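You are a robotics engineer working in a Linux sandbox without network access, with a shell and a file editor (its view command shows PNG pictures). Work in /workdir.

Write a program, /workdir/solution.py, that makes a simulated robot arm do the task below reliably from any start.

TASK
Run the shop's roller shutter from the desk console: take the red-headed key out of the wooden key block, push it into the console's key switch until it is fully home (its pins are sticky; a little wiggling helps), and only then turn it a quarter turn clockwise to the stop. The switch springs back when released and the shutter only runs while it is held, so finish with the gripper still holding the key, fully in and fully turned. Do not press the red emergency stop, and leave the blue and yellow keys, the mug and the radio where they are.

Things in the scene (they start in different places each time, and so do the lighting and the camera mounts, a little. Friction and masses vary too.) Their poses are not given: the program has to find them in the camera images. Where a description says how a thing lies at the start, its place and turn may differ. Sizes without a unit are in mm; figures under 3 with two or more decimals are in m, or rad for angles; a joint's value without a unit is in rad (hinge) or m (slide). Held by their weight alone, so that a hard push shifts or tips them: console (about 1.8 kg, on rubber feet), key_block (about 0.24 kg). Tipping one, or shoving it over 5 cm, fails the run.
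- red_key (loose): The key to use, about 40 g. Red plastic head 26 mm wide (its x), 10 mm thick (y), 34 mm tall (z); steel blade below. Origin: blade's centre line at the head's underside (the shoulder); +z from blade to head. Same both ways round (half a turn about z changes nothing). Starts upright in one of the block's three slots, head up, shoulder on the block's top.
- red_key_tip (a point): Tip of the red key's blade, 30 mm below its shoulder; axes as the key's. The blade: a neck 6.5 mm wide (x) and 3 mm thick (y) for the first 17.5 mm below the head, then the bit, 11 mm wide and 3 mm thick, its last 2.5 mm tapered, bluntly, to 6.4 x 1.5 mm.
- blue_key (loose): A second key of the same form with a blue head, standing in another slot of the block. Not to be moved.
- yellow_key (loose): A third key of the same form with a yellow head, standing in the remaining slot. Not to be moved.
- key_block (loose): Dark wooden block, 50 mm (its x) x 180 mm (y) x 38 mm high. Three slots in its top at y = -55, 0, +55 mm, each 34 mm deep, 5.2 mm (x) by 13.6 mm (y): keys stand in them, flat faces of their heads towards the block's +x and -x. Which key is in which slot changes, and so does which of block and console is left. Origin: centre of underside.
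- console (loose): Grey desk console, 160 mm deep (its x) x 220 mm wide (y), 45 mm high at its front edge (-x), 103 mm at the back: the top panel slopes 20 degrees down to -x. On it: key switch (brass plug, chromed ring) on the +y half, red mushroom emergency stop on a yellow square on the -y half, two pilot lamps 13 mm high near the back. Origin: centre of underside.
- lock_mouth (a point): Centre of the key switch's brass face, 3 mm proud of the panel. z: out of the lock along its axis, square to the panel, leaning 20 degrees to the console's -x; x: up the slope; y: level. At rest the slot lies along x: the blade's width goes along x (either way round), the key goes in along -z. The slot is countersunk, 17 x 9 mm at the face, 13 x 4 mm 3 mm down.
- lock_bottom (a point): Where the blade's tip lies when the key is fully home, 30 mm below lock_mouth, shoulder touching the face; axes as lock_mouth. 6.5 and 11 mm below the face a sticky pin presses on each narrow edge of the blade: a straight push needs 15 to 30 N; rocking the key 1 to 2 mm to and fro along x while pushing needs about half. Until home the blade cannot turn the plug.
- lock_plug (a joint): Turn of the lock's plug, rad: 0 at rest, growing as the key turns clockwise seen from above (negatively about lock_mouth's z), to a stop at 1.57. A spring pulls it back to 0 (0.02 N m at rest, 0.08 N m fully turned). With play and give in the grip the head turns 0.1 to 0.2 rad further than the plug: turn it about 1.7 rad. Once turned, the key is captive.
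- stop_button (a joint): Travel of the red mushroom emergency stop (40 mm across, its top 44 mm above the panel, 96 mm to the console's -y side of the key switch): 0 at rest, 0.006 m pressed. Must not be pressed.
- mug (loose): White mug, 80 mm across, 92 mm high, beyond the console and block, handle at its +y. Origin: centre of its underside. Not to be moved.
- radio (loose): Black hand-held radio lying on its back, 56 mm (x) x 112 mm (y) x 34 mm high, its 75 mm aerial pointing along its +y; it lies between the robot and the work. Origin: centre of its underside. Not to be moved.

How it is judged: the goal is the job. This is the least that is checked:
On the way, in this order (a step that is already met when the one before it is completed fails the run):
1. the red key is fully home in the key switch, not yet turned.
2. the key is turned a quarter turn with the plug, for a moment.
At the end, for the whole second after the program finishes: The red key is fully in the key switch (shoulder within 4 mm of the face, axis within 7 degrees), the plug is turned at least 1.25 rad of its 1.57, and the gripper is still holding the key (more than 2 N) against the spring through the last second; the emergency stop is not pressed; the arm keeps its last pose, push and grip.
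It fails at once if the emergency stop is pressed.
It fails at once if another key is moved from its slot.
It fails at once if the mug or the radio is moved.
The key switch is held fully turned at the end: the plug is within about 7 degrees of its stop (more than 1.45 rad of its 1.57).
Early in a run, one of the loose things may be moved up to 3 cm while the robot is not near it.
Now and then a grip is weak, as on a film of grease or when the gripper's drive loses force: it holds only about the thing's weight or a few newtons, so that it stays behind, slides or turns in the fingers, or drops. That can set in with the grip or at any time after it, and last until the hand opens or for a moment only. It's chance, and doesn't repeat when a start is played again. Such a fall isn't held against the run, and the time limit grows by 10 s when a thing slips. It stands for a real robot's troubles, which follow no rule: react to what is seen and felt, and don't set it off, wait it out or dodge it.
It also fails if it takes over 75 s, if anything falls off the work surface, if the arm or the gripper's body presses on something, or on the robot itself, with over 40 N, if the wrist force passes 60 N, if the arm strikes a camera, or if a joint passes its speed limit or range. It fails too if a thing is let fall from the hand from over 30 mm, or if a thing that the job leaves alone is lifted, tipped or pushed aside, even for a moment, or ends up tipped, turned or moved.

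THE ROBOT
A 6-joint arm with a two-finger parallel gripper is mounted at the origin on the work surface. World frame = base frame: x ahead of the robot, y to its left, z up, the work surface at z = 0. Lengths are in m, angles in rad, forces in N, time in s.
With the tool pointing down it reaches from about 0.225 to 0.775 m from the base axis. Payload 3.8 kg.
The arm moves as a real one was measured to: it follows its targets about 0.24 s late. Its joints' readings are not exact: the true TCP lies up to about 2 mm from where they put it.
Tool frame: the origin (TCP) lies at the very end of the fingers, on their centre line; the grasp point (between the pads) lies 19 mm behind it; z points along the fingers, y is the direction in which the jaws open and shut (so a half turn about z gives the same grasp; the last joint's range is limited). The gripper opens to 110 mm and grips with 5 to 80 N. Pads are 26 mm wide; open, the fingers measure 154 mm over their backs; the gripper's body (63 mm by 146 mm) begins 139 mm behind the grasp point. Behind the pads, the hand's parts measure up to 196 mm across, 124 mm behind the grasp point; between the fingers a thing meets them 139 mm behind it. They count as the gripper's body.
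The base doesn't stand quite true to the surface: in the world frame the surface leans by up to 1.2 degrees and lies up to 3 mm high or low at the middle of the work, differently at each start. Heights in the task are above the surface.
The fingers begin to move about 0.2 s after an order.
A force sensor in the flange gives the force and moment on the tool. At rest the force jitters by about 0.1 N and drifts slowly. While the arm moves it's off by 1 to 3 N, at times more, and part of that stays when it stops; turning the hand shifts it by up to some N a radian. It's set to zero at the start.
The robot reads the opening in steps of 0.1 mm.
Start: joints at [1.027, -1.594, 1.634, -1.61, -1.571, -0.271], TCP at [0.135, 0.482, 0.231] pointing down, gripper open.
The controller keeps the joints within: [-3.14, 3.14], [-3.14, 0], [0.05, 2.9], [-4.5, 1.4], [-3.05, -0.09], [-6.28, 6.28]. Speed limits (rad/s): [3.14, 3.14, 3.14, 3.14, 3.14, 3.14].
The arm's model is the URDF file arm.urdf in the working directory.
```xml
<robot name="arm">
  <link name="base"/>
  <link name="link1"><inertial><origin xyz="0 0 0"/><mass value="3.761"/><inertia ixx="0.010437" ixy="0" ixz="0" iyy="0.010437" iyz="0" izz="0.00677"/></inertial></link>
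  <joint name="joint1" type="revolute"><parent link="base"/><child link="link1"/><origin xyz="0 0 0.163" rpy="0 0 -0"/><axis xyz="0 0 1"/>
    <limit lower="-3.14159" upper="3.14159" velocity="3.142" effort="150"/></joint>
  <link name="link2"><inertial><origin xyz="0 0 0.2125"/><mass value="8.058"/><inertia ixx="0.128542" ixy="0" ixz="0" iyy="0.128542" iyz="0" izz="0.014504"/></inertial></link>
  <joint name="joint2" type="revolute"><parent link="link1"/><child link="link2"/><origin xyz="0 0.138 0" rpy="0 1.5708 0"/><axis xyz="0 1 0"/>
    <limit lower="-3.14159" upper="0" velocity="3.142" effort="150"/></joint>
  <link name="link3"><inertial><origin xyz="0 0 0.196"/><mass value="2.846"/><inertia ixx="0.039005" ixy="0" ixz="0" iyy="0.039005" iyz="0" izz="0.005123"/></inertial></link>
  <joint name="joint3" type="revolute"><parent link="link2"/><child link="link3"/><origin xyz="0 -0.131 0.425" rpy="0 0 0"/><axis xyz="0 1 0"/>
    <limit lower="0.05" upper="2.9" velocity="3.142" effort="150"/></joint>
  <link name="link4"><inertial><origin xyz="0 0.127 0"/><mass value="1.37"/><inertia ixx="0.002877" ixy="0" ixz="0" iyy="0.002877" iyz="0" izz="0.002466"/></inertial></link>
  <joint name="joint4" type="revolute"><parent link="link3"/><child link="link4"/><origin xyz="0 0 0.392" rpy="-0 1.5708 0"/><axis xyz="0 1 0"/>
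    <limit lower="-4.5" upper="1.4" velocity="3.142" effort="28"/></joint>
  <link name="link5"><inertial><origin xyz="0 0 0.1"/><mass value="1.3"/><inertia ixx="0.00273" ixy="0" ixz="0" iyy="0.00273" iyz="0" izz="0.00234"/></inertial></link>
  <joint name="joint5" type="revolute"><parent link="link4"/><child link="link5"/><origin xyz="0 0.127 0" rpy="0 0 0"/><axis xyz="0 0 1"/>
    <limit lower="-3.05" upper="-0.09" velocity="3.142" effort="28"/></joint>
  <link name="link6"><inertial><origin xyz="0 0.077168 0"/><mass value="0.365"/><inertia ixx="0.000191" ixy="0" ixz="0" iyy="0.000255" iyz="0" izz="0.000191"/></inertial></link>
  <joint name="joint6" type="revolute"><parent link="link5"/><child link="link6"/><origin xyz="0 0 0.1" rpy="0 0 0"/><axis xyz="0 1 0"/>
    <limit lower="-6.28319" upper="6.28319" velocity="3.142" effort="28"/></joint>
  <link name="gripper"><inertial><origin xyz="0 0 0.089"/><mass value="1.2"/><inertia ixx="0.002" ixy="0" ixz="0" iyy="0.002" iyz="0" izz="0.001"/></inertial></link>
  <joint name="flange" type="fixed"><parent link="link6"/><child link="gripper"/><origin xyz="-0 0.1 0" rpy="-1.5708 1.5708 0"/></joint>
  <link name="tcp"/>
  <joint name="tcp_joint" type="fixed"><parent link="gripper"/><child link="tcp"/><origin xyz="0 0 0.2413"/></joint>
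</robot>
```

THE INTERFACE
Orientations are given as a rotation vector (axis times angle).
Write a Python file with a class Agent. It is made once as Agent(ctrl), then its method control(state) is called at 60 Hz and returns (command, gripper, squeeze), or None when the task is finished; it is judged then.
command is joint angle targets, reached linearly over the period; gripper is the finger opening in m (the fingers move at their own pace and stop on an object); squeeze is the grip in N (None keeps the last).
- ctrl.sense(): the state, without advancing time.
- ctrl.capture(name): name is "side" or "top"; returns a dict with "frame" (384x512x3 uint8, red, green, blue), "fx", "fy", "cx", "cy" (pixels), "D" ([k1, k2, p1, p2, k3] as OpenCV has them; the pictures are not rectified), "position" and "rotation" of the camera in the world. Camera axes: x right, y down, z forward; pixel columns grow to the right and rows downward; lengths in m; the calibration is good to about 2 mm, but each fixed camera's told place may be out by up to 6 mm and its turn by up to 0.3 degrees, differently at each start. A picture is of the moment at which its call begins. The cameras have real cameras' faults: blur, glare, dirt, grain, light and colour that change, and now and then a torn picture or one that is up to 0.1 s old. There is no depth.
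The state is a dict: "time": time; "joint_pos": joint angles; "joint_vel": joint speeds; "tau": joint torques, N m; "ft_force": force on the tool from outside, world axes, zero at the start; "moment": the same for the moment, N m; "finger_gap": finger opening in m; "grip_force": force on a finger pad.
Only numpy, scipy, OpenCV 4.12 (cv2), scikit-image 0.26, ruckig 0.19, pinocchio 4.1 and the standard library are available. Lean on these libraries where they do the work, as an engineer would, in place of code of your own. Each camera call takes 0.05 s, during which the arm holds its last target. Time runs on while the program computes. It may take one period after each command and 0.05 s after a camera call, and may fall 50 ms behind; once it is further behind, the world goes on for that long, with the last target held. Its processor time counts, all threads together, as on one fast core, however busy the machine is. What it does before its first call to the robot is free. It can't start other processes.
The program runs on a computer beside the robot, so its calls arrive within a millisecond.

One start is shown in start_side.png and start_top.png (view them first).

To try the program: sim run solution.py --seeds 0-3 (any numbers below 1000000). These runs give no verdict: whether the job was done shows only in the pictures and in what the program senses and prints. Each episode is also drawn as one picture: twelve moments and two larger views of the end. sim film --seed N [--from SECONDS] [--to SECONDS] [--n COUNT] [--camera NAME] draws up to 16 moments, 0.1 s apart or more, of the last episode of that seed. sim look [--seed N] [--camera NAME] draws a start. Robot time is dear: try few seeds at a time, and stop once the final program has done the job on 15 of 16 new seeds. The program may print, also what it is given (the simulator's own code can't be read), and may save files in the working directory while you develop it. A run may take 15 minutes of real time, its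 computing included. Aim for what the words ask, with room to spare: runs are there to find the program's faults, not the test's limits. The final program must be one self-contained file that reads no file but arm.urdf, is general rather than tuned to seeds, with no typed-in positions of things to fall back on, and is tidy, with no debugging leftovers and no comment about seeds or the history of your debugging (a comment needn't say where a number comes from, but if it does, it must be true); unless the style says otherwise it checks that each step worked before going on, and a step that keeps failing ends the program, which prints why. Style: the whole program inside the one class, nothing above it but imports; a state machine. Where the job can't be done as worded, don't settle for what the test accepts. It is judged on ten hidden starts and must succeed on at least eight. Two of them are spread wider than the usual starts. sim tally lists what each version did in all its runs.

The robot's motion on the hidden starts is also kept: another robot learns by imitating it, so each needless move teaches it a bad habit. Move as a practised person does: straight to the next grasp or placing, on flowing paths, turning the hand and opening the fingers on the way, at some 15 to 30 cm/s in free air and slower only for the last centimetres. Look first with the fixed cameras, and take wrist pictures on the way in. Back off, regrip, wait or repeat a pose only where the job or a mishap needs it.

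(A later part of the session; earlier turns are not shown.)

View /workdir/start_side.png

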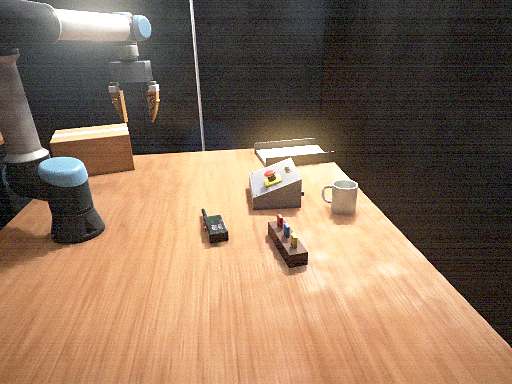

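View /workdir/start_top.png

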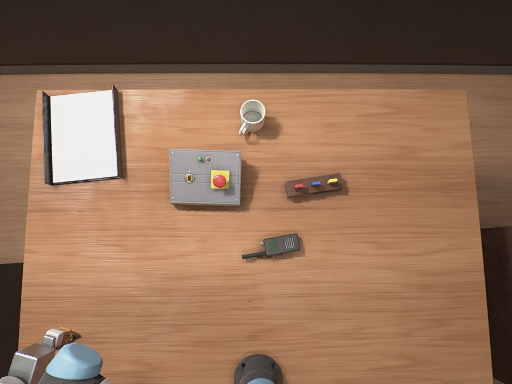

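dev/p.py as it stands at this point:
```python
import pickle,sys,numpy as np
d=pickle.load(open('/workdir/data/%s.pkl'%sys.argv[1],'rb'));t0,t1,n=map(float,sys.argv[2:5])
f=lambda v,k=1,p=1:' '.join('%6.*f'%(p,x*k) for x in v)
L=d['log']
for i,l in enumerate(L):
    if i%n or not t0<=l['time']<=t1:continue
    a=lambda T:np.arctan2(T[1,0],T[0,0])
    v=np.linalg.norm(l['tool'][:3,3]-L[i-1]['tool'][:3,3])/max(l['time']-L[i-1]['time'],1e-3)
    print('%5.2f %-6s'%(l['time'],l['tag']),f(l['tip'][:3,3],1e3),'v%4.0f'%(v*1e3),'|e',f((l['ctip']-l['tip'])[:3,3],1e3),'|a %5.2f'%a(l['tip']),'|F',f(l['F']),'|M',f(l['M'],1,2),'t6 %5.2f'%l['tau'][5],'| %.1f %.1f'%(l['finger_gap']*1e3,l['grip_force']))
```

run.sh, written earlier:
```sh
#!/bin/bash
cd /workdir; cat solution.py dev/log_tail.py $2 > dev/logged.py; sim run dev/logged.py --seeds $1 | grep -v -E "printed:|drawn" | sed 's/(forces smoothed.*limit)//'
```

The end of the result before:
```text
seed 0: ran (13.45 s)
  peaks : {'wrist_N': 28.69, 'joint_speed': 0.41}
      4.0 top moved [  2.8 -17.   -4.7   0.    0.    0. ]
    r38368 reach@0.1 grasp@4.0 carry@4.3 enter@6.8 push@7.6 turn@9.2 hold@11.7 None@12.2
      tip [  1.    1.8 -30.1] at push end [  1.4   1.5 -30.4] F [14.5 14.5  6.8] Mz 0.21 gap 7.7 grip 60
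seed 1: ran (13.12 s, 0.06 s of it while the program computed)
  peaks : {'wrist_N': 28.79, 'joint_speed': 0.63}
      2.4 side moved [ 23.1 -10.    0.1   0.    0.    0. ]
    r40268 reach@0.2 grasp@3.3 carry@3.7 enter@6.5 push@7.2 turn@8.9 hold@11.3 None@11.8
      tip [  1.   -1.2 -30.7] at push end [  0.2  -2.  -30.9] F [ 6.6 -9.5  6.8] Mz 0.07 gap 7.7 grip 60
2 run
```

```bash
cd /workdir; python dev/p.py r38368 6.3 20 4; python dev/p.py r40268 6.3 20 5; ls pics
```

View /workdir/pics/film_18_1.png

```text
 6.35 carry     3.5  -11.0   66.1 v 189 |e   -3.3   10.8  -18.7 |a -0.02 |F  -10.4  -11.4    1.5 |M  -0.21   1.33   0.06 t6 -0.00 | 7.7 60.0
 6.42 carry     1.4   -4.0   56.9 v 169 |e   -1.3    4.1  -19.1 |a -0.01 |F  -11.4  -10.6   -0.7 |M  -0.19   1.35   0.07 t6 -0.09 | 7.7 60.0
 6.48 carry     0.3   -0.9   46.9 v 153 |e   -0.2    0.9  -17.4 |a -0.00 |F  -10.8  -11.8   -0.5 |M  -0.29   1.32   0.08 t6 -0.05 | 7.7 60.0
 6.55 carry    -0.1   -0.1   37.5 v 135 |e    0.1    0.1  -15.0 |a -0.00 |F  -10.6  -12.9   -0.7 |M  -0.39   1.28   0.07 t6 -0.01 | 7.7 60.0
 6.62 carry    -0.2    0.1   29.3 v 116 |e    0.2   -0.1  -12.4 |a  0.00 |F  -10.1  -11.9   -1.0 |M  -0.42   1.26   0.07 t6  0.01 | 7.7 60.0
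 6.68 carry    -0.2    0.1   22.4 v  96 |e    0.2   -0.1   -9.8 |a  0.00 |F   -8.7  -11.7   -1.4 |M  -0.42   1.26   0.08 t6  0.01 | 7.7 60.0
 6.75 carry    -0.2    0.1   16.9 v  75 |e    0.2   -0.1   -7.2 |a  0.00 |F   -9.5  -12.1   -0.7 |M  -0.44   1.28   0.07 t6  0.02 | 7.7 60.0
 6.82 carry    -0.2    0.0   12.7 v  56 |e    0.2   -0.0   -4.7 |a  0.00 |F   -9.9  -12.0   -1.2 |M  -0.43   1.27   0.07 t6  0.01 | 7.7 60.0
 6.88 enter    -0.2   -0.0    9.8 v  37 |e    0.2    0.0   -3.2 |a  0.00 |F   -0.2    0.4    0.6 |M   0.00  -0.00   0.01 t6  0.01 | 7.7 60.0
 6.95 enter    -0.2   -0.0    7.9 v  24 |e    0.2    0.0   -2.6 |a -0.00 |F   -0.4    0.3    0.9 |M  -0.00   0.00  -0.00 t6  0.00 | 7.7 60.0
 7.02 enter    -0.1   -0.0    6.5 v  21 |e    0.1    0.0   -2.5 |a -0.00 |F   -0.6    0.3    0.6 |M  -0.01  -0.01   0.01 t6  0.00 | 7.7 60.0
 7.08 enter    -0.1   -0.0    5.1 v  20 |e    0.1    0.0   -2.5 |a -0.00 |F   -0.3    0.1    0.6 |M   0.00  -0.00   0.01 t6 -0.00 | 7.7 60.0
 7.15 enter    -0.1   -0.0    3.8 v  20 |e    0.1    0.0   -2.5 |a -0.00 |F   -0.6    0.3    0.9 |M   0.00  -0.00   0.01 t6  0.00 | 7.7 60.0
 7.22 enter    -0.1   -0.0    2.5 v  20 |e    0.1    0.0   -2.5 |a -0.00 |F   -0.6    0.5    0.5 |M   0.02  -0.01  -0.01 t6  0.00 | 7.7 60.0
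 7.28 enter    -0.1   -0.0    1.2 v  19 |e    0.1    0.0   -2.5 |a -0.00 |F   -0.5    0.4    0.4 |M   0.00  -0.01   0.01 t6 -0.02 | 7.7 60.0
 7.35 enter    -0.1   -0.0   -0.2 v  20 |e    0.1    0.0   -2.5 |a -0.00 |F   -0.1    0.3    0.5 |M  -0.00   0.00  -0.00 t6  0.00 | 7.7 60.0
 7.42 enter    -0.1   -0.0   -1.5 v  20 |e    0.1    0.0   -2.5 |a -0.00 |F   -0.5    0.1    0.7 |M  -0.01  -0.01   0.00 t6  0.00 | 7.7 60.0
 7.48 enter     0.0    0.0   -2.8 v  19 |e   -0.0   -0.0   -2.5 |a -0.00 |F    0.1    0.9    1.6 |M   0.26  -0.19   0.00 t6  0.00 | 7.7 60.0
 7.55 enter     0.3    0.3   -3.9 v  17 |e   -0.3   -0.2   -2.7 |a -0.00 |F    1.4    2.4    3.1 |M   0.71  -0.60  -0.00 t6  0.01 | 7.7 60.0
 7.62 push      0.6    0.5   -5.0 v  18 |e   -0.5   -0.3   -3.0 |a -0.00 |F    2.1    3.2    2.6 |M   1.06  -0.94  -0.01 t6 -0.01 | 7.7 60.0
 7.68 push      0.7    0.6   -6.3 v  22 |e   -0.6   -0.3   -2.8 |a -0.00 |F    2.3    3.0    1.5 |M   1.06  -1.15  -0.01 t6 -0.01 | 7.7 60.0
 7.75 push      0.8    0.7   -7.6 v  18 |e   -0.5   -0.2   -2.6 |a -0.00 |F    2.8    3.3    1.6 |M   1.04  -1.30  -0.01 t6 -0.01 | 7.7 60.0
 7.82 push      0.9    0.8   -8.7 v  17 |e   -0.5   -0.1   -2.5 |a -0.00 |F    3.1    3.1    1.4 |M   0.86  -1.26  -0.01 t6 -0.01 | 7.7 60.0
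 7.88 push      1.0    0.9   -9.8 v  16 |e   -0.4   -0.1   -2.4 |a -0.00 |F    3.0    2.0    2.2 |M   0.67  -1.14  -0.01 t6 -0.01 | 7.7 60.0
 7.95 push      1.2    0.9  -10.8 v  15 |e   -0.6   -0.1   -2.5 |a -0.00 |F    1.7    1.3    6.1 |M   0.26  -0.73  -0.01 t6 -0.00 | 7.7 60.0
 8.02 push      1.2    1.0  -11.9 v  17 |e   -0.6   -0.2   -2.5 |a -0.00 |F    1.8    1.0    2.8 |M   0.37  -0.81  -0.00 t6 -0.01 | 7.7 60.0
 8.08 push      1.2    1.0  -13.1 v  17 |e   -0.4   -0.2   -2.3 |a -0.00 |F    2.4    1.9    0.6 |M   0.52  -1.03  -0.01 t6 -0.01 | 7.7 60.0
 8.15 push      1.3    1.0  -14.2 v  16 |e   -0.4   -0.2   -2.4 |a -0.00 |F    1.6    1.2    2.1 |M   0.39  -0.77   0.01 t6 -0.01 | 7.7 60.0
 8.22 push      1.3    1.0  -15.3 v  16 |e   -0.4   -0.1   -2.3 |a -0.00 |F    1.6    1.2    1.9 |M   0.37  -0.78  -0.01 t6 -0.01 | 7.7 60.0
 8.28 push      1.3    1.0  -16.4 v  16 |e   -0.4   -0.2   -2.3 |a -0.00 |F    1.5    1.2    1.6 |M   0.36  -0.72  -0.00 t6 -0.01 | 7.7 60.0
 8.35 push      1.3    1.1  -17.5 v  16 |e   -0.3   -0.2   -2.3 |a -0.00 |F    1.7    0.3    2.1 |M   0.33  -0.69   0.00 t6 -0.00 | 7.7 60.0
 8.42 push      1.3    1.1  -18.6 v  16 |e   -0.3   -0.2   -2.3 |a -0.00 |F    1.4    0.9    1.7 |M   0.37  -0.66  -0.01 t6  0.00 | 7.7 60.0
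 8.48 push      1.4    1.1  -19.6 v  16 |e   -0.4   -0.2   -2.3 |a -0.00 |F    1.5    1.3    2.0 |M   0.51  -0.72   0.01 t6 -0.00 | 7.7 60.0
 8.55 push      1.4    1.2  -20.7 v  16 |e   -0.4   -0.2   -2.3 |a -0.00 |F    1.4    2.2    1.2 |M   0.70  -0.73   0.00 t6 -0.00 | 7.7 60.0
 8.62 push      1.4    1.3  -21.7 v  16 |e   -0.3   -0.2   -2.3 |a -0.00 |F    1.6    1.6    1.2 |M   0.71  -0.71   0.01 t6  0.00 | 7.7 60.0
 8.68 push      1.4    1.3  -22.8 v  17 |e   -0.3   -0.2   -2.3 |a -0.00 |F    1.1    1.5    0.6 |M   0.64  -0.58  -0.01 t6 -0.02 | 7.7 60.0
 8.75 push      1.3    1.3  -24.0 v  17 |e   -0.2   -0.2   -2.2 |a -0.00 |F    1.3    2.1    0.7 |M   0.62  -0.47  -0.00 t6 -0.01 | 7.7 60.0
 8.82 push      1.3    1.3  -25.1 v  16 |e   -0.2   -0.2   -2.2 |a -0.00 |F    0.5    1.8    0.6 |M   0.56  -0.37  -0.01 t6 -0.00 | 7.7 60.0
 8.88 push      1.2    1.4  -26.2 v  17 |e   -0.1   -0.1   -2.1 |a -0.00 |F    0.0    1.4    0.6 |M   0.46  -0.26  -0.01 t6 -0.01 | 7.7 60.0
 8.95 push      1.1    1.4  -27.3 v  17 |e   -0.0   -0.1   -2.1 |a -0.00 |F   -1.1    0.8    0.9 |M   0.39   0.00   0.00 t6 -0.00 | 7.7 60.0
 9.02 push      1.1    1.4  -28.4 v  16 |e    0.1   -0.2   -2.0 |a  0.00 |F   -0.4    0.9    1.0 |M   0.37   0.01  -0.01 t6 -0.02 | 7.7 60.0
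 9.08 push      1.1    1.4  -29.5 v  16 |e    0.1   -0.2   -2.0 |a  0.00 |F   -0.8    0.6    0.9 |M   0.36  -0.01  -0.00 t6 -0.01 | 7.7 60.0
 9.15 push      1.3    1.5  -30.3 v  10 |e   -0.2   -0.3   -2.1 |a  0.00 |F   -3.4   -0.3   14.2 |M  -0.10   1.09   0.01 t6 -0.01 | 7.7 60.0
 9.22 turn      1.9    1.7  -30.6 v   9 |e   -1.2   -0.5   -1.6 |a  0.00 |F   -5.8   -2.2   26.2 |M  -0.63   1.89   0.01 t6  0.01 | 7.7 60.0
 9.28 turn      2.1    1.8  -30.7 v   2 |e   -1.8   -0.7   -0.6 |a  0.00 |F   -6.2   -2.4   30.5 |M  -0.87   2.12  -0.00 t6  0.00 | 7.7 60.0
 9.35 turn      1.9    1.8  -30.4 v   7 |e   -1.8   -0.7   -0.3 |a -0.00 |F   -1.9   -0.5   19.7 |M  -0.23   0.60  -0.01 t6  0.02 | 7.7 60.0
 9.42 turn      1.6    1.6  -30.1 v   8 |e   -1.4   -0.6   -0.4 |a -0.00 |F    1.5    0.8    8.8 |M   0.25  -0.58   0.00 t6 -0.01 | 7.7 60.0
 9.48 turn      1.1    1.5  -30.1 v   5 |e   -0.9   -0.4   -0.5 |a -0.00 |F    1.1    0.8    6.1 |M   0.31  -0.46  -0.00 t6 -0.01 | 7.7 60.0
 9.55 turn      0.9    1.4  -30.0 v   2 |e   -0.7   -0.4   -0.6 |a -0.00 |F    1.1    1.3    5.4 |M   0.42  -0.44   0.00 t6 -0.01 | 7.7 60.0
 9.62 turn      0.9    1.5  -30.1 v   0 |e   -0.7   -0.4   -0.7 |a -0.00 |F    1.2    1.2    6.2 |M   0.41  -0.46  -0.00 t6 -0.01 | 7.7 60.0
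 9.68 turn      0.9    1.5  -30.1 v   1 |e   -0.7   -0.4   -0.7 |a -0.00 |F    0.5    0.8    7.5 |M   0.32  -0.29  -0.00 t6 -0.00 | 7.7 60.0
 9.75 turn      0.9    1.5  -30.1 v   0 |e   -0.8   -0.4   -0.7 |a -0.00 |F    0.0    0.5    8.5 |M   0.25  -0.15  -0.01 t6  0.01 | 7.7 60.0
 9.82 turn      1.0    1.5  -30.1 v   0 |e   -0.8   -0.4   -0.7 |a -0.00 |F    0.0    0.8    8.6 |M   0.21  -0.11   0.00 t6  0.31 | 7.7 60.0
 9.88 turn      0.9    1.5  -30.1 v   1 |e   -0.8   -0.4   -0.7 |a -0.01 |F   -0.2    0.4    8.7 |M   0.17  -0.08   0.03 t6  0.76 | 7.7 60.0
 9.95 turn      0.9    1.5  -30.1 v   1 |e   -0.7   -0.4   -0.7 |a -0.03 |F   -0.7    1.3    8.9 |M   0.28  -0.07   0.01 t6  0.94 | 7.7 60.0
10.02 turn      0.9    1.6  -30.1 v   1 |e   -0.7   -0.5   -0.7 |a -0.08 |F   -0.7    2.8    8.1 |M   0.52  -0.12   0.04 t6  0.98 | 7.7 60.0
10.08 turn      0.9    1.6  -30.1 v   0 |e   -0.7   -0.5   -0.7 |a -0.14 |F    0.0    4.0    8.0 |M   0.65  -0.14   0.03 t6  0.71 | 7.7 60.0
10.15 turn      0.9    1.7  -30.1 v   1 |e   -0.7   -0.6   -0.7 |a -0.22 |F   -0.1    5.0    7.2 |M   0.76  -0.14   0.02 t6  0.30 | 7.7 60.0
10.22 turn      0.9    1.7  -30.1 v   1 |e   -0.7   -0.6   -0.7 |a -0.30 |F   -0.8    5.3    8.4 |M   0.74  -0.11   0.02 t6  0.14 | 7.7 60.0
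10.28 turn      0.9    1.7  -30.1 v   0 |e   -0.7   -0.6   -0.7 |a -0.39 |F   -0.1    5.8    7.9 |M   0.86  -0.22   0.01 t6  0.07 | 7.7 60.0
10.35 turn      0.9    1.7  -30.1 v   1 |e   -0.7   -0.6   -0.7 |a -0.47 |F    1.1    6.8    7.3 |M   0.99  -0.23   0.00 t6  0.04 | 7.7 60.0
10.42 turn      0.9    1.7  -30.1 v   1 |e   -0.7   -0.6   -0.7 |a -0.56 |F    1.0    8.8    8.6 |M   1.09  -0.26   0.01 t6  0.03 | 7.7 60.0
10.48 turn      0.9    1.8  -30.1 v   0 |e   -0.7   -0.7   -0.7 |a -0.65 |F    2.6    9.9    7.7 |M   1.17  -0.30   0.01 t6  0.04 | 7.7 60.0
10.55 turn      0.9    1.8  -30.1 v   0 |e   -0.7   -0.7   -0.7 |a -0.73 |F    3.3   10.3    8.0 |M   1.25  -0.37  -0.00 t6  0.04 | 7.7 60.0
10.62 turn      1.0    1.8  -30.1 v   1 |e   -0.8   -0.7   -0.7 |a -0.82 |F    4.1   10.7    7.5 |M   1.30  -0.44   0.01 t6  0.03 | 7.7 60.0
10.68 turn      1.0    1.8  -30.1 v   1 |e   -0.8   -0.7   -0.7 |a -0.91 |F    5.5   11.7    8.3 |M   1.31  -0.54   0.01 t6  0.05 | 7.7 60.0
10.75 turn      1.0    1.8  -30.1 v   1 |e   -0.8   -0.7   -0.7 |a -0.99 |F    5.2   12.0    7.4 |M   1.44  -0.57  -0.00 t6  0.04 | 7.7 60.0
10.82 turn      1.0    1.9  -30.1 v   0 |e   -0.8   -0.8   -0.7 |a -1.08 |F    5.4   12.1    7.3 |M   1.54  -0.63   0.01 t6  0.05 | 7.7 60.0
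10.88 turn      1.0    1.9  -30.1 v   0 |e   -0.8   -0.8   -0.7 |a -1.17 |F    6.5   13.5    7.2 |M   1.62  -0.71   0.00 t6  0.05 | 7.7 60.0
10.95 turn      1.0    1.9  -30.1 v   1 |e   -0.8   -0.8   -0.7 |a -1.25 |F    8.3   14.1    6.1 |M   1.67  -0.78   0.01 t6  0.06 | 7.7 60.0
11.02 turn      1.0    1.9  -30.1 v   1 |e   -0.8   -0.8   -0.7 |a -1.34 |F    9.1   15.0    6.2 |M   1.72  -0.86   0.02 t6  0.03 | 7.7 60.0
11.08 turn      1.0    1.9  -30.1 v   1 |e   -0.8   -0.8   -0.7 |a -1.43 |F    9.8   15.4    5.5 |M   1.77  -0.92   0.02 t6 -0.18 | 7.7 60.0
11.15 turn      1.0    1.9  -30.1 v   0 |e   -0.8   -0.8   -0.7 |a -1.51 |F   10.3   15.4    6.2 |M   1.81  -1.00   0.03 t6 -0.29 | 7.7 60.0
11.22 turn      1.0    1.9  -30.1 v   1 |e   -0.9   -0.8   -0.7 |a -1.58 |F   10.2   16.5    5.6 |M   1.83  -1.07   0.02 t6 -0.33 | 7.7 60.0
11.28 turn      1.1    1.9  -30.1 v   0 |e   -0.9   -0.8   -0.7 |a -1.64 |F   12.1   15.6    6.6 |M   1.74  -1.13   0.02 t6 -0.34 | 7.7 60.0
11.35 turn      1.1    1.9  -30.1 v   1 |e   -0.9   -0.8   -0.7 |a -1.70 |F   12.5   15.6    6.3 |M   1.79  -1.15   0.03 t6 -0.34 | 7.7 60.0
11.42 turn      1.1    1.9  -30.1 v   1 |e   -0.9   -0.8   -0.7 |a -1.75 |F   13.7   14.9    5.6 |M   1.68  -1.20   0.05 t6 -0.32 | 7.7 60.0
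11.48 turn      1.1    1.9  -30.1 v   0 |e   -0.9   -0.8   -0.7 |a -1.78 |F   13.5   15.2    5.6 |M   1.59  -1.16   0.11 t6 -0.25 | 7.7 60.0
11.55 turn      1.1    1.8  -30.1 v   0 |e   -0.9   -0.7   -0.7 |a -1.81 |F   14.2   15.0    6.8 |M   1.53  -1.13   0.16 t6 -0.22 | 7.7 60.0
11.62 turn      1.1    1.8  -30.1 v   0 |e   -0.9   -0.7   -0.7 |a -1.83 |F   14.0   14.8    6.9 |M   1.51  -1.11   0.21 t6 -0.17 | 7.7 60.0
11.68 hold      1.1    1.8  -30.1 v   1 |e   -0.9   -0.7   -0.7 |a -1.84 |F   14.5   14.3    7.4 |M   1.34  -1.07   0.19 t6 -0.10 | 7.7 60.0
11.75 hold      1.1    1.8  -30.1 v   1 |e   -0.9   -0.7   -0.7 |a -1.85 |F   14.8   14.4    6.9 |M   1.35  -1.08   0.20 t6  0.12 | 7.7 60.0
11.82 hold      1.0    1.8  -30.1 v   1 |e   -0.8   -0.7   -0.7 |a -1.85 |F   14.7   14.6    6.8 |M   1.36  -1.06   0.20 t6  0.19 | 7.7 60.0
11.88 hold      1.0    1.8  -30.1 v   0 |e   -0.8   -0.7   -0.7 |a -1.85 |F   14.4   14.3    7.1 |M   1.35  -1.07   0.20 t6  0.23 | 7.7 60.0
11.95 hold      1.0    1.8  -30.1 v   0 |e   -0.8   -0.7   -0.7 |a -1.85 |F   14.6   14.5    6.7 |M   1.35  -1.07   0.21 t6  0.25 | 7.7 60.0
12.02 hold      1.0    1.8  -30.1 v   0 |e   -0.8   -0.7   -0.7 |a -1.85 |F   14.6   14.7    6.8 |M   1.35  -1.07   0.20 t6  0.25 | 7.7 60.0
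12.08 hold      1.0    1.8  -30.1 v   0 |e   -0.8   -0.7   -0.7 |a -1.85 |F   14.8   14.4    6.9 |M   1.36  -1.08   0.21 t6  0.24 | 7.7 60.0
12.15 end       1.0    1.8  -30.1 v   0 |e   -0.8   -0.7   -0.7 |a -1.85 |F   14.5   14.5    6.8 |M   1.35  -1.07   0.21 t6  0.24 | 7.7 60.0
 6.34 carry    -0.4   -0.2   20.7 v  91 |e    0.4    0.2   -9.1 |a  0.00 |F   -0.7   12.9    0.0 |M   0.04   0.88   0.20 t6 -0.03 | 7.7 60.0
 6.42 carry    -0.3   -0.0   14.5 v  65 |e    0.3    0.0   -5.9 |a  0.00 |F    0.8   13.2    0.8 |M   0.06   0.88   0.20 t6 -0.05 | 7.7 60.0
 6.51 enter    -0.2    0.0   10.4 v  40 |e    0.2   -0.0   -3.4 |a  0.00 |F    0.2   -0.7   -0.1 |M   0.01   0.01  -0.00 t6 -0.05 | 7.7 60.0
 6.59 enter    -0.1    0.1    7.9 v  24 |e    0.1   -0.1   -2.6 |a  0.00 |F   -0.1    0.1    0.7 |M   0.00   0.01   0.01 t6 -0.02 | 7.7 60.0
 6.67 enter    -0.1    0.0    6.1 v  21 |e    0.1   -0.0   -2.5 |a -0.00 |F   -0.2   -0.4    0.6 |M   0.01  -0.01   0.01 t6  0.00 | 7.7 60.0
 6.76 enter    -0.1    0.0    4.5 v  20 |e    0.1   -0.0   -2.5 |a -0.00 |F    0.0   -0.4    1.0 |M  -0.01   0.00   0.00 t6 -0.00 | 7.7 60.0
 6.84 enter    -0.1    0.0    2.8 v  20 |e    0.0   -0.0   -2.5 |a -0.00 |F   -0.2    0.1    0.4 |M   0.01   0.00   0.01 t6 -0.00 | 7.7 60.0
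 6.92 enter    -0.0    0.0    1.2 v  20 |e    0.0   -0.0   -2.5 |a -0.00 |F   -0.3   -0.0    0.6 |M   0.01   0.00  -0.00 t6  0.00 | 7.7 60.0
 7.01 enter    -0.0    0.0   -0.5 v  20 |e    0.0   -0.0   -2.5 |a -0.00 |F    0.1   -0.3    0.6 |M  -0.01   0.00   0.00 t6  0.00 | 7.7 60.0
 7.09 enter    -0.0    0.0   -2.1 v  20 |e    0.0   -0.0   -2.5 |a -0.00 |F    0.1   -0.2    0.9 |M   0.01   0.00  -0.01 t6  0.01 | 7.7 60.0
 7.17 enter     0.0   -0.3   -3.6 v  18 |e   -0.0    0.3   -2.6 |a  0.00 |F   -0.3   -1.8    2.5 |M  -0.74   0.03   0.00 t6 -0.01 | 7.7 60.0
 7.26 push      0.1   -0.6   -5.1 v  18 |e   -0.1    0.3   -2.9 |a  0.00 |F   -0.4   -3.7    2.0 |M  -1.23   0.00  -0.01 t6 -0.00 | 7.7 60.0
 7.34 push      0.1   -0.8   -6.8 v  22 |e   -0.1    0.3   -2.5 |a  0.00 |F   -0.3   -3.6    1.3 |M  -1.31  -0.00  -0.00 t6 -0.02 | 7.7 60.0
 7.42 push     -0.1   -0.9   -8.4 v  18 |e    0.1    0.2   -2.3 |a -0.00 |F   -1.4   -3.4    1.7 |M  -1.10   0.37  -0.01 t6 -0.01 | 7.7 60.0
 7.51 push     -0.2   -1.1   -9.8 v  17 |e    0.1    0.2   -2.2 |a -0.00 |F   -1.5   -2.7    1.9 |M  -0.89   0.48   0.00 t6 -0.00 | 7.7 60.0
 7.59 push     -0.1   -1.2  -11.1 v  15 |e    0.1    0.2   -2.2 |a -0.00 |F   -1.3   -1.4    4.3 |M  -0.42   0.39   0.00 t6 -0.01 | 7.7 60.0
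 7.67 push      0.1   -1.2  -12.4 v  16 |e   -0.1    0.3   -2.3 |a  0.00 |F   -0.1   -1.6    2.8 |M  -0.36  -0.04   0.00 t6  0.00 | 7.7 60.0
 7.76 push     -0.0   -1.2  -13.8 v  17 |e   -0.1    0.2   -2.2 |a  0.00 |F    0.4   -2.4    1.5 |M  -0.62  -0.07  -0.00 t6 -0.00 | 7.7 60.0
 7.84 push      0.0   -1.3  -15.2 v  16 |e   -0.1    0.2   -2.2 |a  0.00 |F    0.4   -0.6    2.5 |M  -0.37  -0.12  -0.00 t6 -0.01 | 7.7 60.0
 7.92 push      0.0   -1.3  -16.5 v  16 |e   -0.1    0.2   -2.2 |a  0.00 |F    0.3   -1.4    2.1 |M  -0.33  -0.15  -0.00 t6 -0.00 | 7.7 60.0
 8.01 push      0.0   -1.3  -17.8 v  16 |e   -0.1    0.2   -2.2 |a  0.00 |F    0.6   -1.0    2.4 |M  -0.31  -0.15  -0.00 t6 -0.00 | 7.7 60.0
 8.09 push      0.1   -1.3  -19.2 v  16 |e   -0.1    0.2   -2.2 |a  0.00 |F    0.8   -1.0    1.7 |M  -0.35  -0.34   0.00 t6 -0.00 | 7.7 60.0
 8.18 push      0.1   -1.4  -20.5 v  15 |e   -0.2    0.3   -2.2 |a  0.00 |F    1.6   -1.8    1.8 |M  -0.66  -0.48   0.01 t6  0.00 | 7.7 60.0
 8.26 push      0.2   -1.5  -21.8 v  16 |e   -0.2    0.3   -2.3 |a  0.00 |F    1.0   -2.2    1.3 |M  -0.78  -0.49   0.01 t6 -0.00 | 7.7 60.0
 8.34 push      0.2   -1.6  -23.1 v  16 |e   -0.2    0.3   -2.3 |a  0.00 |F    1.3   -2.3    1.2 |M  -0.74  -0.45   0.00 t6 -0.01 | 7.7 60.0
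 8.43 push      0.1   -1.6  -24.5 v  17 |e   -0.1    0.2   -2.2 |a  0.00 |F    0.5   -2.1    0.9 |M  -0.69  -0.18   0.00 t6 -0.01 | 7.7 60.0
 8.51 push     -0.0   -1.6  -25.9 v  17 |e    0.0    0.1   -2.1 |a  0.00 |F    0.1   -1.7    0.8 |M  -0.55   0.01   0.00 t6 -0.00 | 7.7 60.0
 8.59 push     -0.0   -1.7  -27.3 v  16 |e    0.0    0.1   -2.1 |a -0.00 |F   -0.1   -1.3    0.7 |M  -0.44  -0.01  -0.00 t6  0.00 | 7.7 60.0
 8.68 push     -0.0   -1.7  -28.6 v  16 |e    0.0    0.1   -2.1 |a -0.00 |F   -0.4   -1.2    0.7 |M  -0.38   0.00   0.00 t6  0.00 | 7.7 60.0
 8.76 push     -0.0   -1.7  -30.0 v  16 |e    0.0    0.1   -2.1 |a -0.00 |F    0.1   -1.3    0.7 |M  -0.36  -0.00  -0.00 t6 -0.00 | 7.7 60.0
 8.84 push      0.2   -2.0  -30.9 v  11 |e   -0.2    0.4   -2.2 |a  0.00 |F   -2.4    2.0   17.4 |M   0.84   0.78   0.02 t6 -0.01 | 7.7 60.0
 8.93 turn      0.7   -2.6  -31.3 v   7 |e   -1.0    1.3   -1.1 |a  0.00 |F   -4.4    4.4   30.2 |M   1.61   1.27   0.00 t6 -0.05 | 7.7 60.0
 9.01 turn      0.6   -2.6  -31.1 v   6 |e   -1.1    1.6   -0.3 |a  0.00 |F   -2.6    2.3   23.6 |M   0.88   0.79   0.01 t6 -0.01 | 7.7 60.0
 9.09 turn      0.4   -2.2  -30.7 v   8 |e   -0.9    1.1   -0.3 |a  0.00 |F    0.8   -1.7    9.6 |M  -0.46  -0.34  -0.00 t6  0.01 | 7.7 60.0
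 9.18 turn     -0.0   -1.7  -30.6 v   5 |e   -0.5    0.6   -0.5 |a  0.00 |F    0.7   -1.2    6.4 |M  -0.24  -0.18  -0.00 t6  0.00 | 7.7 60.0
 9.26 turn     -0.1   -1.7  -30.6 v   1 |e   -0.4    0.5   -0.6 |a  0.00 |F    1.0   -1.6    5.5 |M  -0.52  -0.34   0.00 t6 -0.00 | 7.7 60.0
 9.34 turn     -0.1   -1.7  -30.7 v   1 |e   -0.4    0.5   -0.6 |a  0.00 |F    0.7   -1.2    6.9 |M  -0.32  -0.27  -0.01 t6  0.00 | 7.7 60.0
 9.43 turn     -0.1   -1.7  -30.7 v   1 |e   -0.4    0.5   -0.6 |a  0.00 |F    0.5   -0.2    8.7 |M  -0.05  -0.13   0.01 t6  0.01 | 7.7 60.0
 9.51 turn     -0.1   -1.7  -30.7 v   1 |e   -0.4    0.5   -0.6 |a -0.00 |F    0.2   -0.1    8.8 |M   0.03  -0.08   0.01 t6  0.43 | 7.7 60.0
 9.59 turn     -0.1   -1.7  -30.7 v   0 |e   -0.4    0.6   -0.6 |a -0.02 |F    0.5    0.1    9.4 |M  -0.01  -0.01   0.03 t6  0.86 | 7.7 60.0
 9.68 turn     -0.1   -1.8  -30.7 v   1 |e   -0.4    0.6   -0.6 |a -0.06 |F    0.3   -1.6    8.2 |M  -0.32   0.06   0.02 t6  1.00 | 7.7 60.0
 9.76 turn     -0.2   -1.9  -30.7 v   1 |e   -0.3    0.7   -0.6 |a -0.14 |F    0.9   -1.9    9.0 |M  -0.29   0.11   0.03 t6  0.71 | 7.7 60.0
 9.84 turn     -0.2   -1.8  -30.7 v   1 |e   -0.4    0.6   -0.6 |a -0.24 |F    1.5   -1.4    9.8 |M   0.04   0.12   0.02 t6  0.23 | 7.7 60.0
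 9.93 turn     -0.1   -1.7  -30.7 v   1 |e   -0.4    0.5   -0.6 |a -0.34 |F    1.0   -0.9    9.8 |M   0.36   0.11   0.02 t6  0.08 | 7.7 60.0
10.01 turn     -0.1   -1.6  -30.7 v   1 |e   -0.4    0.4   -0.6 |a -0.45 |F    1.8   -0.7   10.1 |M   0.64   0.07   0.00 t6  0.04 | 7.7 60.0
10.09 turn     -0.1   -1.5  -30.7 v   1 |e   -0.5    0.3   -0.6 |a -0.56 |F    3.2   -1.1   10.7 |M   0.90   0.02  -0.01 t6  0.03 | 7.7 60.0
10.18 turn      0.0   -1.4  -30.7 v   1 |e   -0.5    0.2   -0.6 |a -0.67 |F    3.0   -0.7   12.0 |M   1.16  -0.09  -0.01 t6  0.04 | 7.7 60.0
10.26 turn      0.1   -1.3  -30.7 v   1 |e   -0.6    0.1   -0.6 |a -0.78 |F    4.1   -1.4   12.6 |M   1.38  -0.21  -0.03 t6  0.05 | 7.7 60.0
10.34 turn      0.2   -1.2  -30.7 v   1 |e   -0.7    0.0   -0.6 |a -0.88 |F    4.6   -2.5   11.9 |M   1.56  -0.37  -0.03 t6  0.04 | 7.7 60.0
10.43 turn      0.2   -1.2  -30.7 v   1 |e   -0.8   -0.0   -0.6 |a -0.99 |F    4.4   -2.0   11.9 |M   1.67  -0.56  -0.04 t6  0.06 | 7.7 60.0
10.51 turn      0.3   -1.1  -30.7 v   1 |e   -0.9   -0.1   -0.6 |a -1.10 |F    5.3   -3.2   10.9 |M   1.78  -0.79  -0.05 t6  0.06 | 7.7 60.0
10.59 turn      0.4   -1.1  -30.7 v   1 |e   -1.0   -0.1   -0.6 |a -1.21 |F    5.4   -3.0   10.7 |M   1.84  -1.01  -0.06 t6  0.07 | 7.7 60.0
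10.68 turn      0.5   -1.0  -30.7 v   1 |e   -1.1   -0.2   -0.6 |a -1.32 |F    5.1   -3.9   11.2 |M   1.82  -1.28  -0.07 t6  0.06 | 7.7 60.0
10.76 turn      0.6   -1.0  -30.7 v   1 |e   -1.2   -0.2   -0.6 |a -1.43 |F    5.7   -3.9    9.9 |M   1.83  -1.52  -0.07 t6 -0.19 | 7.7 60.0
10.84 turn      0.7   -1.0  -30.7 v   1 |e   -1.3   -0.2   -0.6 |a -1.53 |F    6.0   -4.1   10.3 |M   1.69  -1.77  -0.08 t6 -0.30 | 7.7 60.0
10.93 turn      0.8   -1.0  -30.7 v   1 |e   -1.4   -0.1   -0.6 |a -1.61 |F    7.0   -6.2    9.2 |M   1.53  -1.99  -0.11 t6 -0.32 | 7.7 60.0
11.01 turn      0.9   -1.0  -30.7 v   1 |e   -1.4   -0.1   -0.6 |a -1.69 |F    6.6   -7.3    8.8 |M   1.46  -2.13  -0.09 t6 -0.34 | 7.7 60.0
11.09 turn      0.9   -1.1  -30.7 v   2 |e   -1.5   -0.1   -0.6 |a -1.75 |F    6.2   -8.1    8.7 |M   1.17  -2.27  -0.10 t6 -0.30 | 7.7 60.0
11.18 turn      0.9   -1.2  -30.7 v   0 |e   -1.5   -0.0   -0.6 |a -1.79 |F    6.6   -8.9    7.2 |M   0.99  -2.34  -0.00 t6 -0.24 | 7.7 60.0
11.26 turn      1.0   -1.2  -30.7 v   0 |e   -1.5    0.0   -0.6 |a -1.82 |F    6.8   -8.9    7.0 |M   0.89  -2.40   0.02 t6 -0.19 | 7.7 60.0
11.34 hold      1.0   -1.2  -30.7 v   0 |e   -1.5    0.0   -0.6 |a -1.84 |F    6.7   -9.1    6.8 |M   0.88  -2.41   0.06 t6 -0.14 | 7.7 60.0
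11.43 hold      1.0   -1.2  -30.7 v   0 |e   -1.5    0.0   -0.6 |a -1.85 |F    6.9   -9.4    6.5 |M   0.88  -2.42   0.06 t6  0.15 | 7.7 60.0
11.51 hold      1.0   -1.2  -30.7 v   0 |e   -1.5    0.0   -0.6 |a -1.85 |F    6.7   -9.6    6.8 |M   0.88  -2.42   0.06 t6  0.23 | 7.7 60.0
11.59 hold      1.0   -1.2  -30.7 v   0 |e   -1.5    0.0   -0.6 |a -1.85 |F    6.7   -9.7    6.9 |M   0.86  -2.41   0.06 t6  0.26 | 7.7 60.0
11.68 hold      1.0   -1.2  -30.7 v   0 |e   -1.5    0.0   -0.6 |a -1.85 |F    7.0   -9.6    7.0 |M   0.87  -2.42   0.06 t6  0.27 | 7.7 60.0
11.76 hold      1.0   -1.2  -30.7 v   0 |e   -1.5    0.0   -0.6 |a -1.85 |F    7.0   -9.4    6.9 |M   0.88  -2.41   0.08 t6  0.26 | 7.7 60.0
film_16_0.png
film_16_1.png
film_18_0.png
film_18_1.png
look_1.png
```

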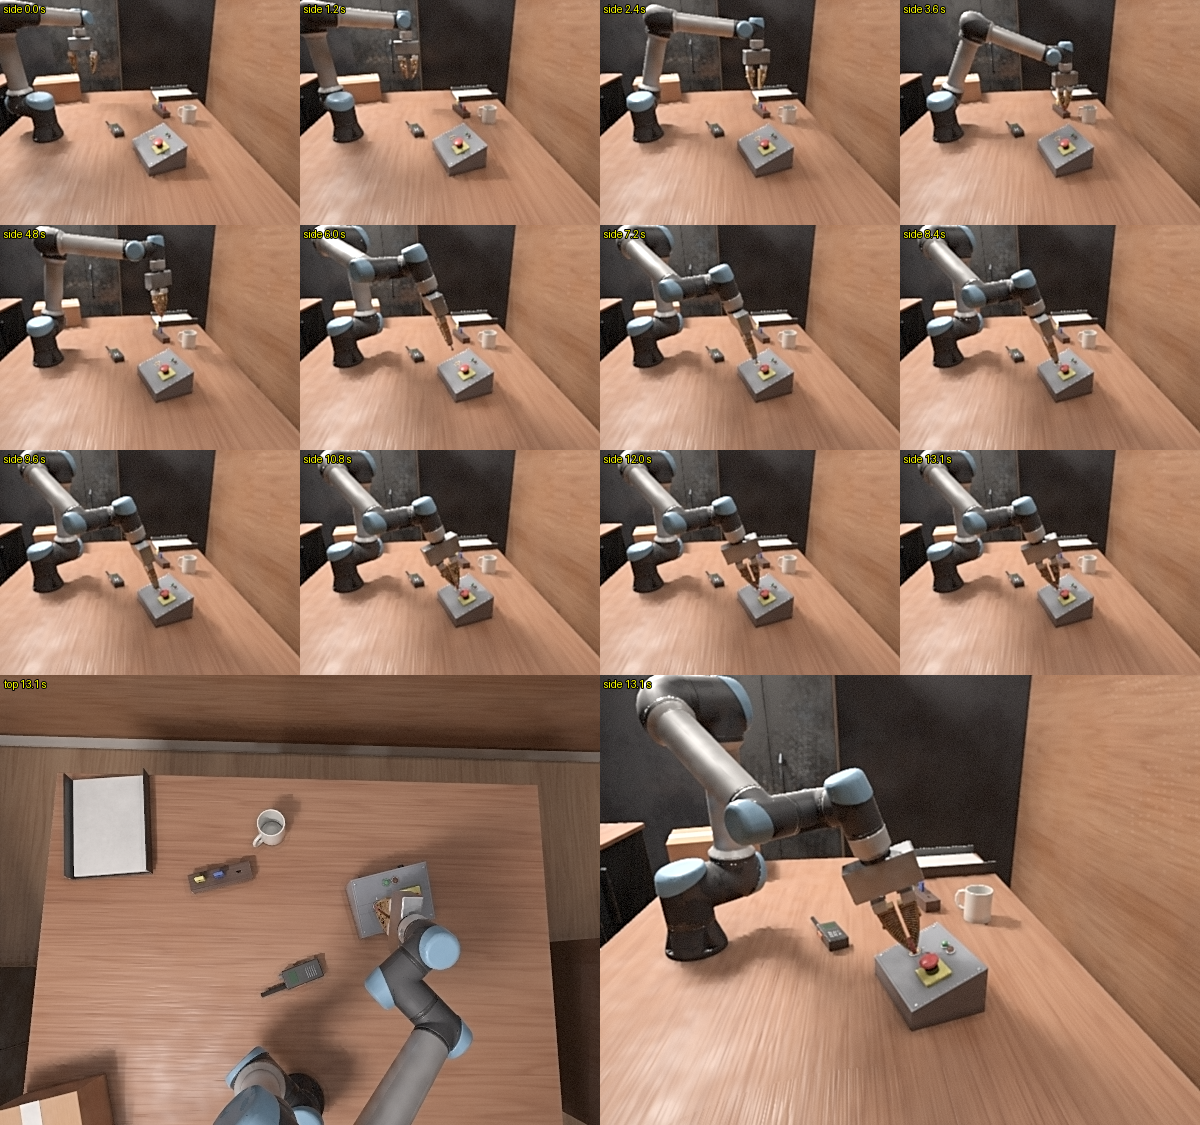

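```bash
cd /workdir; dev/run.sh 2-13
```

```text
seed 2: ran (13.5 s, 0.05 s of it while the program computed)
  peaks : {'wrist_N': 31.28, 'joint_speed': 0.63}
      1.5 top moved [14.8 10.3 -0.6  0.  -0.1 -0.5]
    r37615 reach@0.2 grasp@4.0 carry@4.3 enter@7.0 push@7.7 turn@9.2 hold@11.7 None@12.2
      tip [ -0.6   0.4 -28.8] at push end [ -0.2   0.4 -29.2] F [1.7 7.  5.5] Mz 0.19 gap 7.7 grip 60
seed 3: ran (11.93 s)
  peaks : {'wrist_N': 31.97, 'joint_speed': 0.41}
      1.9 side moved [21.1 -7.7  1.  -0.1  0.  -0.1]
    r38467 reach@0.1 grasp@2.8 carry@3.2 enter@5.3 push@6.1 turn@7.7 hold@10.1 None@10.6
      tip [ -0.8  -2.7 -29.5] at push end [  0.2  -2.5 -29.7] F [-9.1 -2.3 13.7] Mz 0.23 gap 7.6 grip 60
seed 4: ran (14.33 s, 0.05 s of it while the program computed)
  peaks : {'wrist_N': 27.04, 'joint_speed': 0.41}
      2.9 side moved [17.5 -9.  13.2  0.   0.  -0.9]
    r41384 reach@0.2 grasp@4.2 carry@4.6 enter@7.7 push@8.5 turn@10.1 hold@12.5 None@13.0
      tip [  2.1   2.1 -30.1] at push end [  2.    2.  -30.4] F [-4.3  4.3  5. ] Mz 0.24 gap 7.7 grip 60
seed 5: ran (12.7 s, 0.05 s of it while the program computed)
  peaks : {'wrist_N': 30.43, 'joint_speed': 0.41}
      3.9 top moved [-25.9  11.7  -1.6   0.    0.    0. ]
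    r38691 reach@0.2 grasp@3.2 carry@3.5 enter@6.1 push@6.8 turn@8.4 hold@10.9 None@11.4
      tip [  1.1   0.2 -30. ] at push end [ -0.1  -0.5 -30.6] F [ 7.6 -4.1  2.4] Mz 0.53 gap 7.6 grip 60
seed 6: ran (13.78 s, 0.05 s of it while the program computed)
  peaks : {'wrist_N': 28.96, 'joint_speed': 0.41}
      2.9 side moved [23.6 -3.2  5.6 -0.1  0.  -0.2]
    r39552 reach@0.2 grasp@4.0 carry@4.3 enter@7.2 push@8.0 turn@9.5 hold@12.0 None@12.5
      tip [  2.    0.4 -28.7] at push end [  0.8   0.5 -29.3] F [18.6  7.7  2.2] Mz 0.33 gap 7.7 grip 60
seed 7: ran (12.6 s, 0.05 s of it while the program computed)
  peaks : {'wrist_N': 35.17, 'joint_speed': 0.68}
      3.5 side moved [-13.3  -7.8  -4.8   0.    0.    0. ]
    r35605 reach@0.2 grasp@3.4 carry@3.8 enter@6.0 push@6.7 turn@8.3 hold@10.8 None@11.3
      tip [ -0.1  -1.4 -30.3] at push end [ -1.   -1.7 -30.8] F [16.1  1.5  0.8] Mz 0.20 gap 7.7 grip 60
seed 8: ran (13.82 s, 0.05 s of it while the program computed)
  peaks : {'wrist_N': 32.62, 'joint_speed': 0.53}
      1.5 top moved [15.2  3.  -1.6  0.  -0.1 -0.2]
    r39126 reach@0.2 grasp@4.0 carry@4.3 enter@7.2 push@8.0 turn@9.6 hold@12.0 None@12.5
      tip [  0.5   1.4 -29.5] at push end [  0.1   1.3 -30. ] F [20.5  6.1  1.3] Mz 0.09 gap 7.7 grip 60
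seed 9: ran (16.0 s)
  peaks : {'wrist_N': 41.3, 'joint_speed': 0.4}
      1.4 top moved [18.5  7.4 -2.3 -0.1 -0.   0.1]
     14.7 s, push: giving up: stuck
    r41386 reach@0.1 grasp@3.5 carry@3.8 enter@6.0 push@6.7 None@14.7
      tip [  0.4  -1.  -27.4] at push end [  0.4  -1.  -27.4] F [-0.6  0.7 31.9] Mz -0.02 gap 6.4 grip 60
seed 10: ran (14.21 s, 0.06 s of it while the program computed)
  peaks : {'wrist_N': 30.82, 'joint_speed': 0.61}
      4.3 top moved [  6.9 -20.   -3.    0.    0.    0. ]
    r39573 reach@0.2 grasp@4.3 carry@4.6 enter@7.6 push@8.3 turn@9.9 hold@12.4 None@12.9
      tip [  2.6   0.1 -30.3] at push end [  3.6   0.2 -30.6] F [ 0.4 -4.2 12.5] Mz 0.45 gap 7.7 grip 60
seed 11: ran (13.98 s, 0.05 s of it while the program computed)
  peaks : {'wrist_N': 28.43, 'joint_speed': 0.41}
      3.9 top moved [-8.5 25.5 -1.6  0.   0.   0. ]
    r38430 reach@0.2 grasp@3.9 carry@4.2 enter@7.4 push@8.1 turn@9.7 hold@12.2 None@12.7
      tip [  0.5   1.1 -30.1] at push end [  0.    1.2 -30.5] F [ 1.7 -0.9  4.1] Mz 0.19 gap 7.6 grip 60
seed 12: ran (12.65 s)
  peaks : {'wrist_N': 28.95, 'joint_speed': 0.41}
      2.5 top moved [-13.1   8.9  -1.3   0.    0.    0. ]
    r37493 reach@0.1 grasp@2.5 carry@2.9 enter@6.0 push@6.8 turn@8.4 hold@10.8 None@11.3
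      tip [  0.5  -0.7 -30.1] at push end [  0.3  -1.2 -30.4] F [ 8.9 -0.6  4. ] Mz 0.15 gap 7.7 grip 60
seed 13: ran (12.79 s, 0.06 s of it while the program computed)
  peaks : {'wrist_N': 35.31, 'joint_speed': 0.41}
      1.0 side moved [ -6.2 -27.   -0.5  -0.1   0.   -0.1]
    r42111 reach@0.2 grasp@3.4 carry@3.8 enter@6.1 push@6.9 turn@8.5 hold@11.0 None@11.5
      tip [  0.7  -1.3 -31.1] at push end [  1.9  -1.  -31.2] F [-0.6 -7.1 13.2] Mz 0.32 gap 7.7 grip 60
12 run
```

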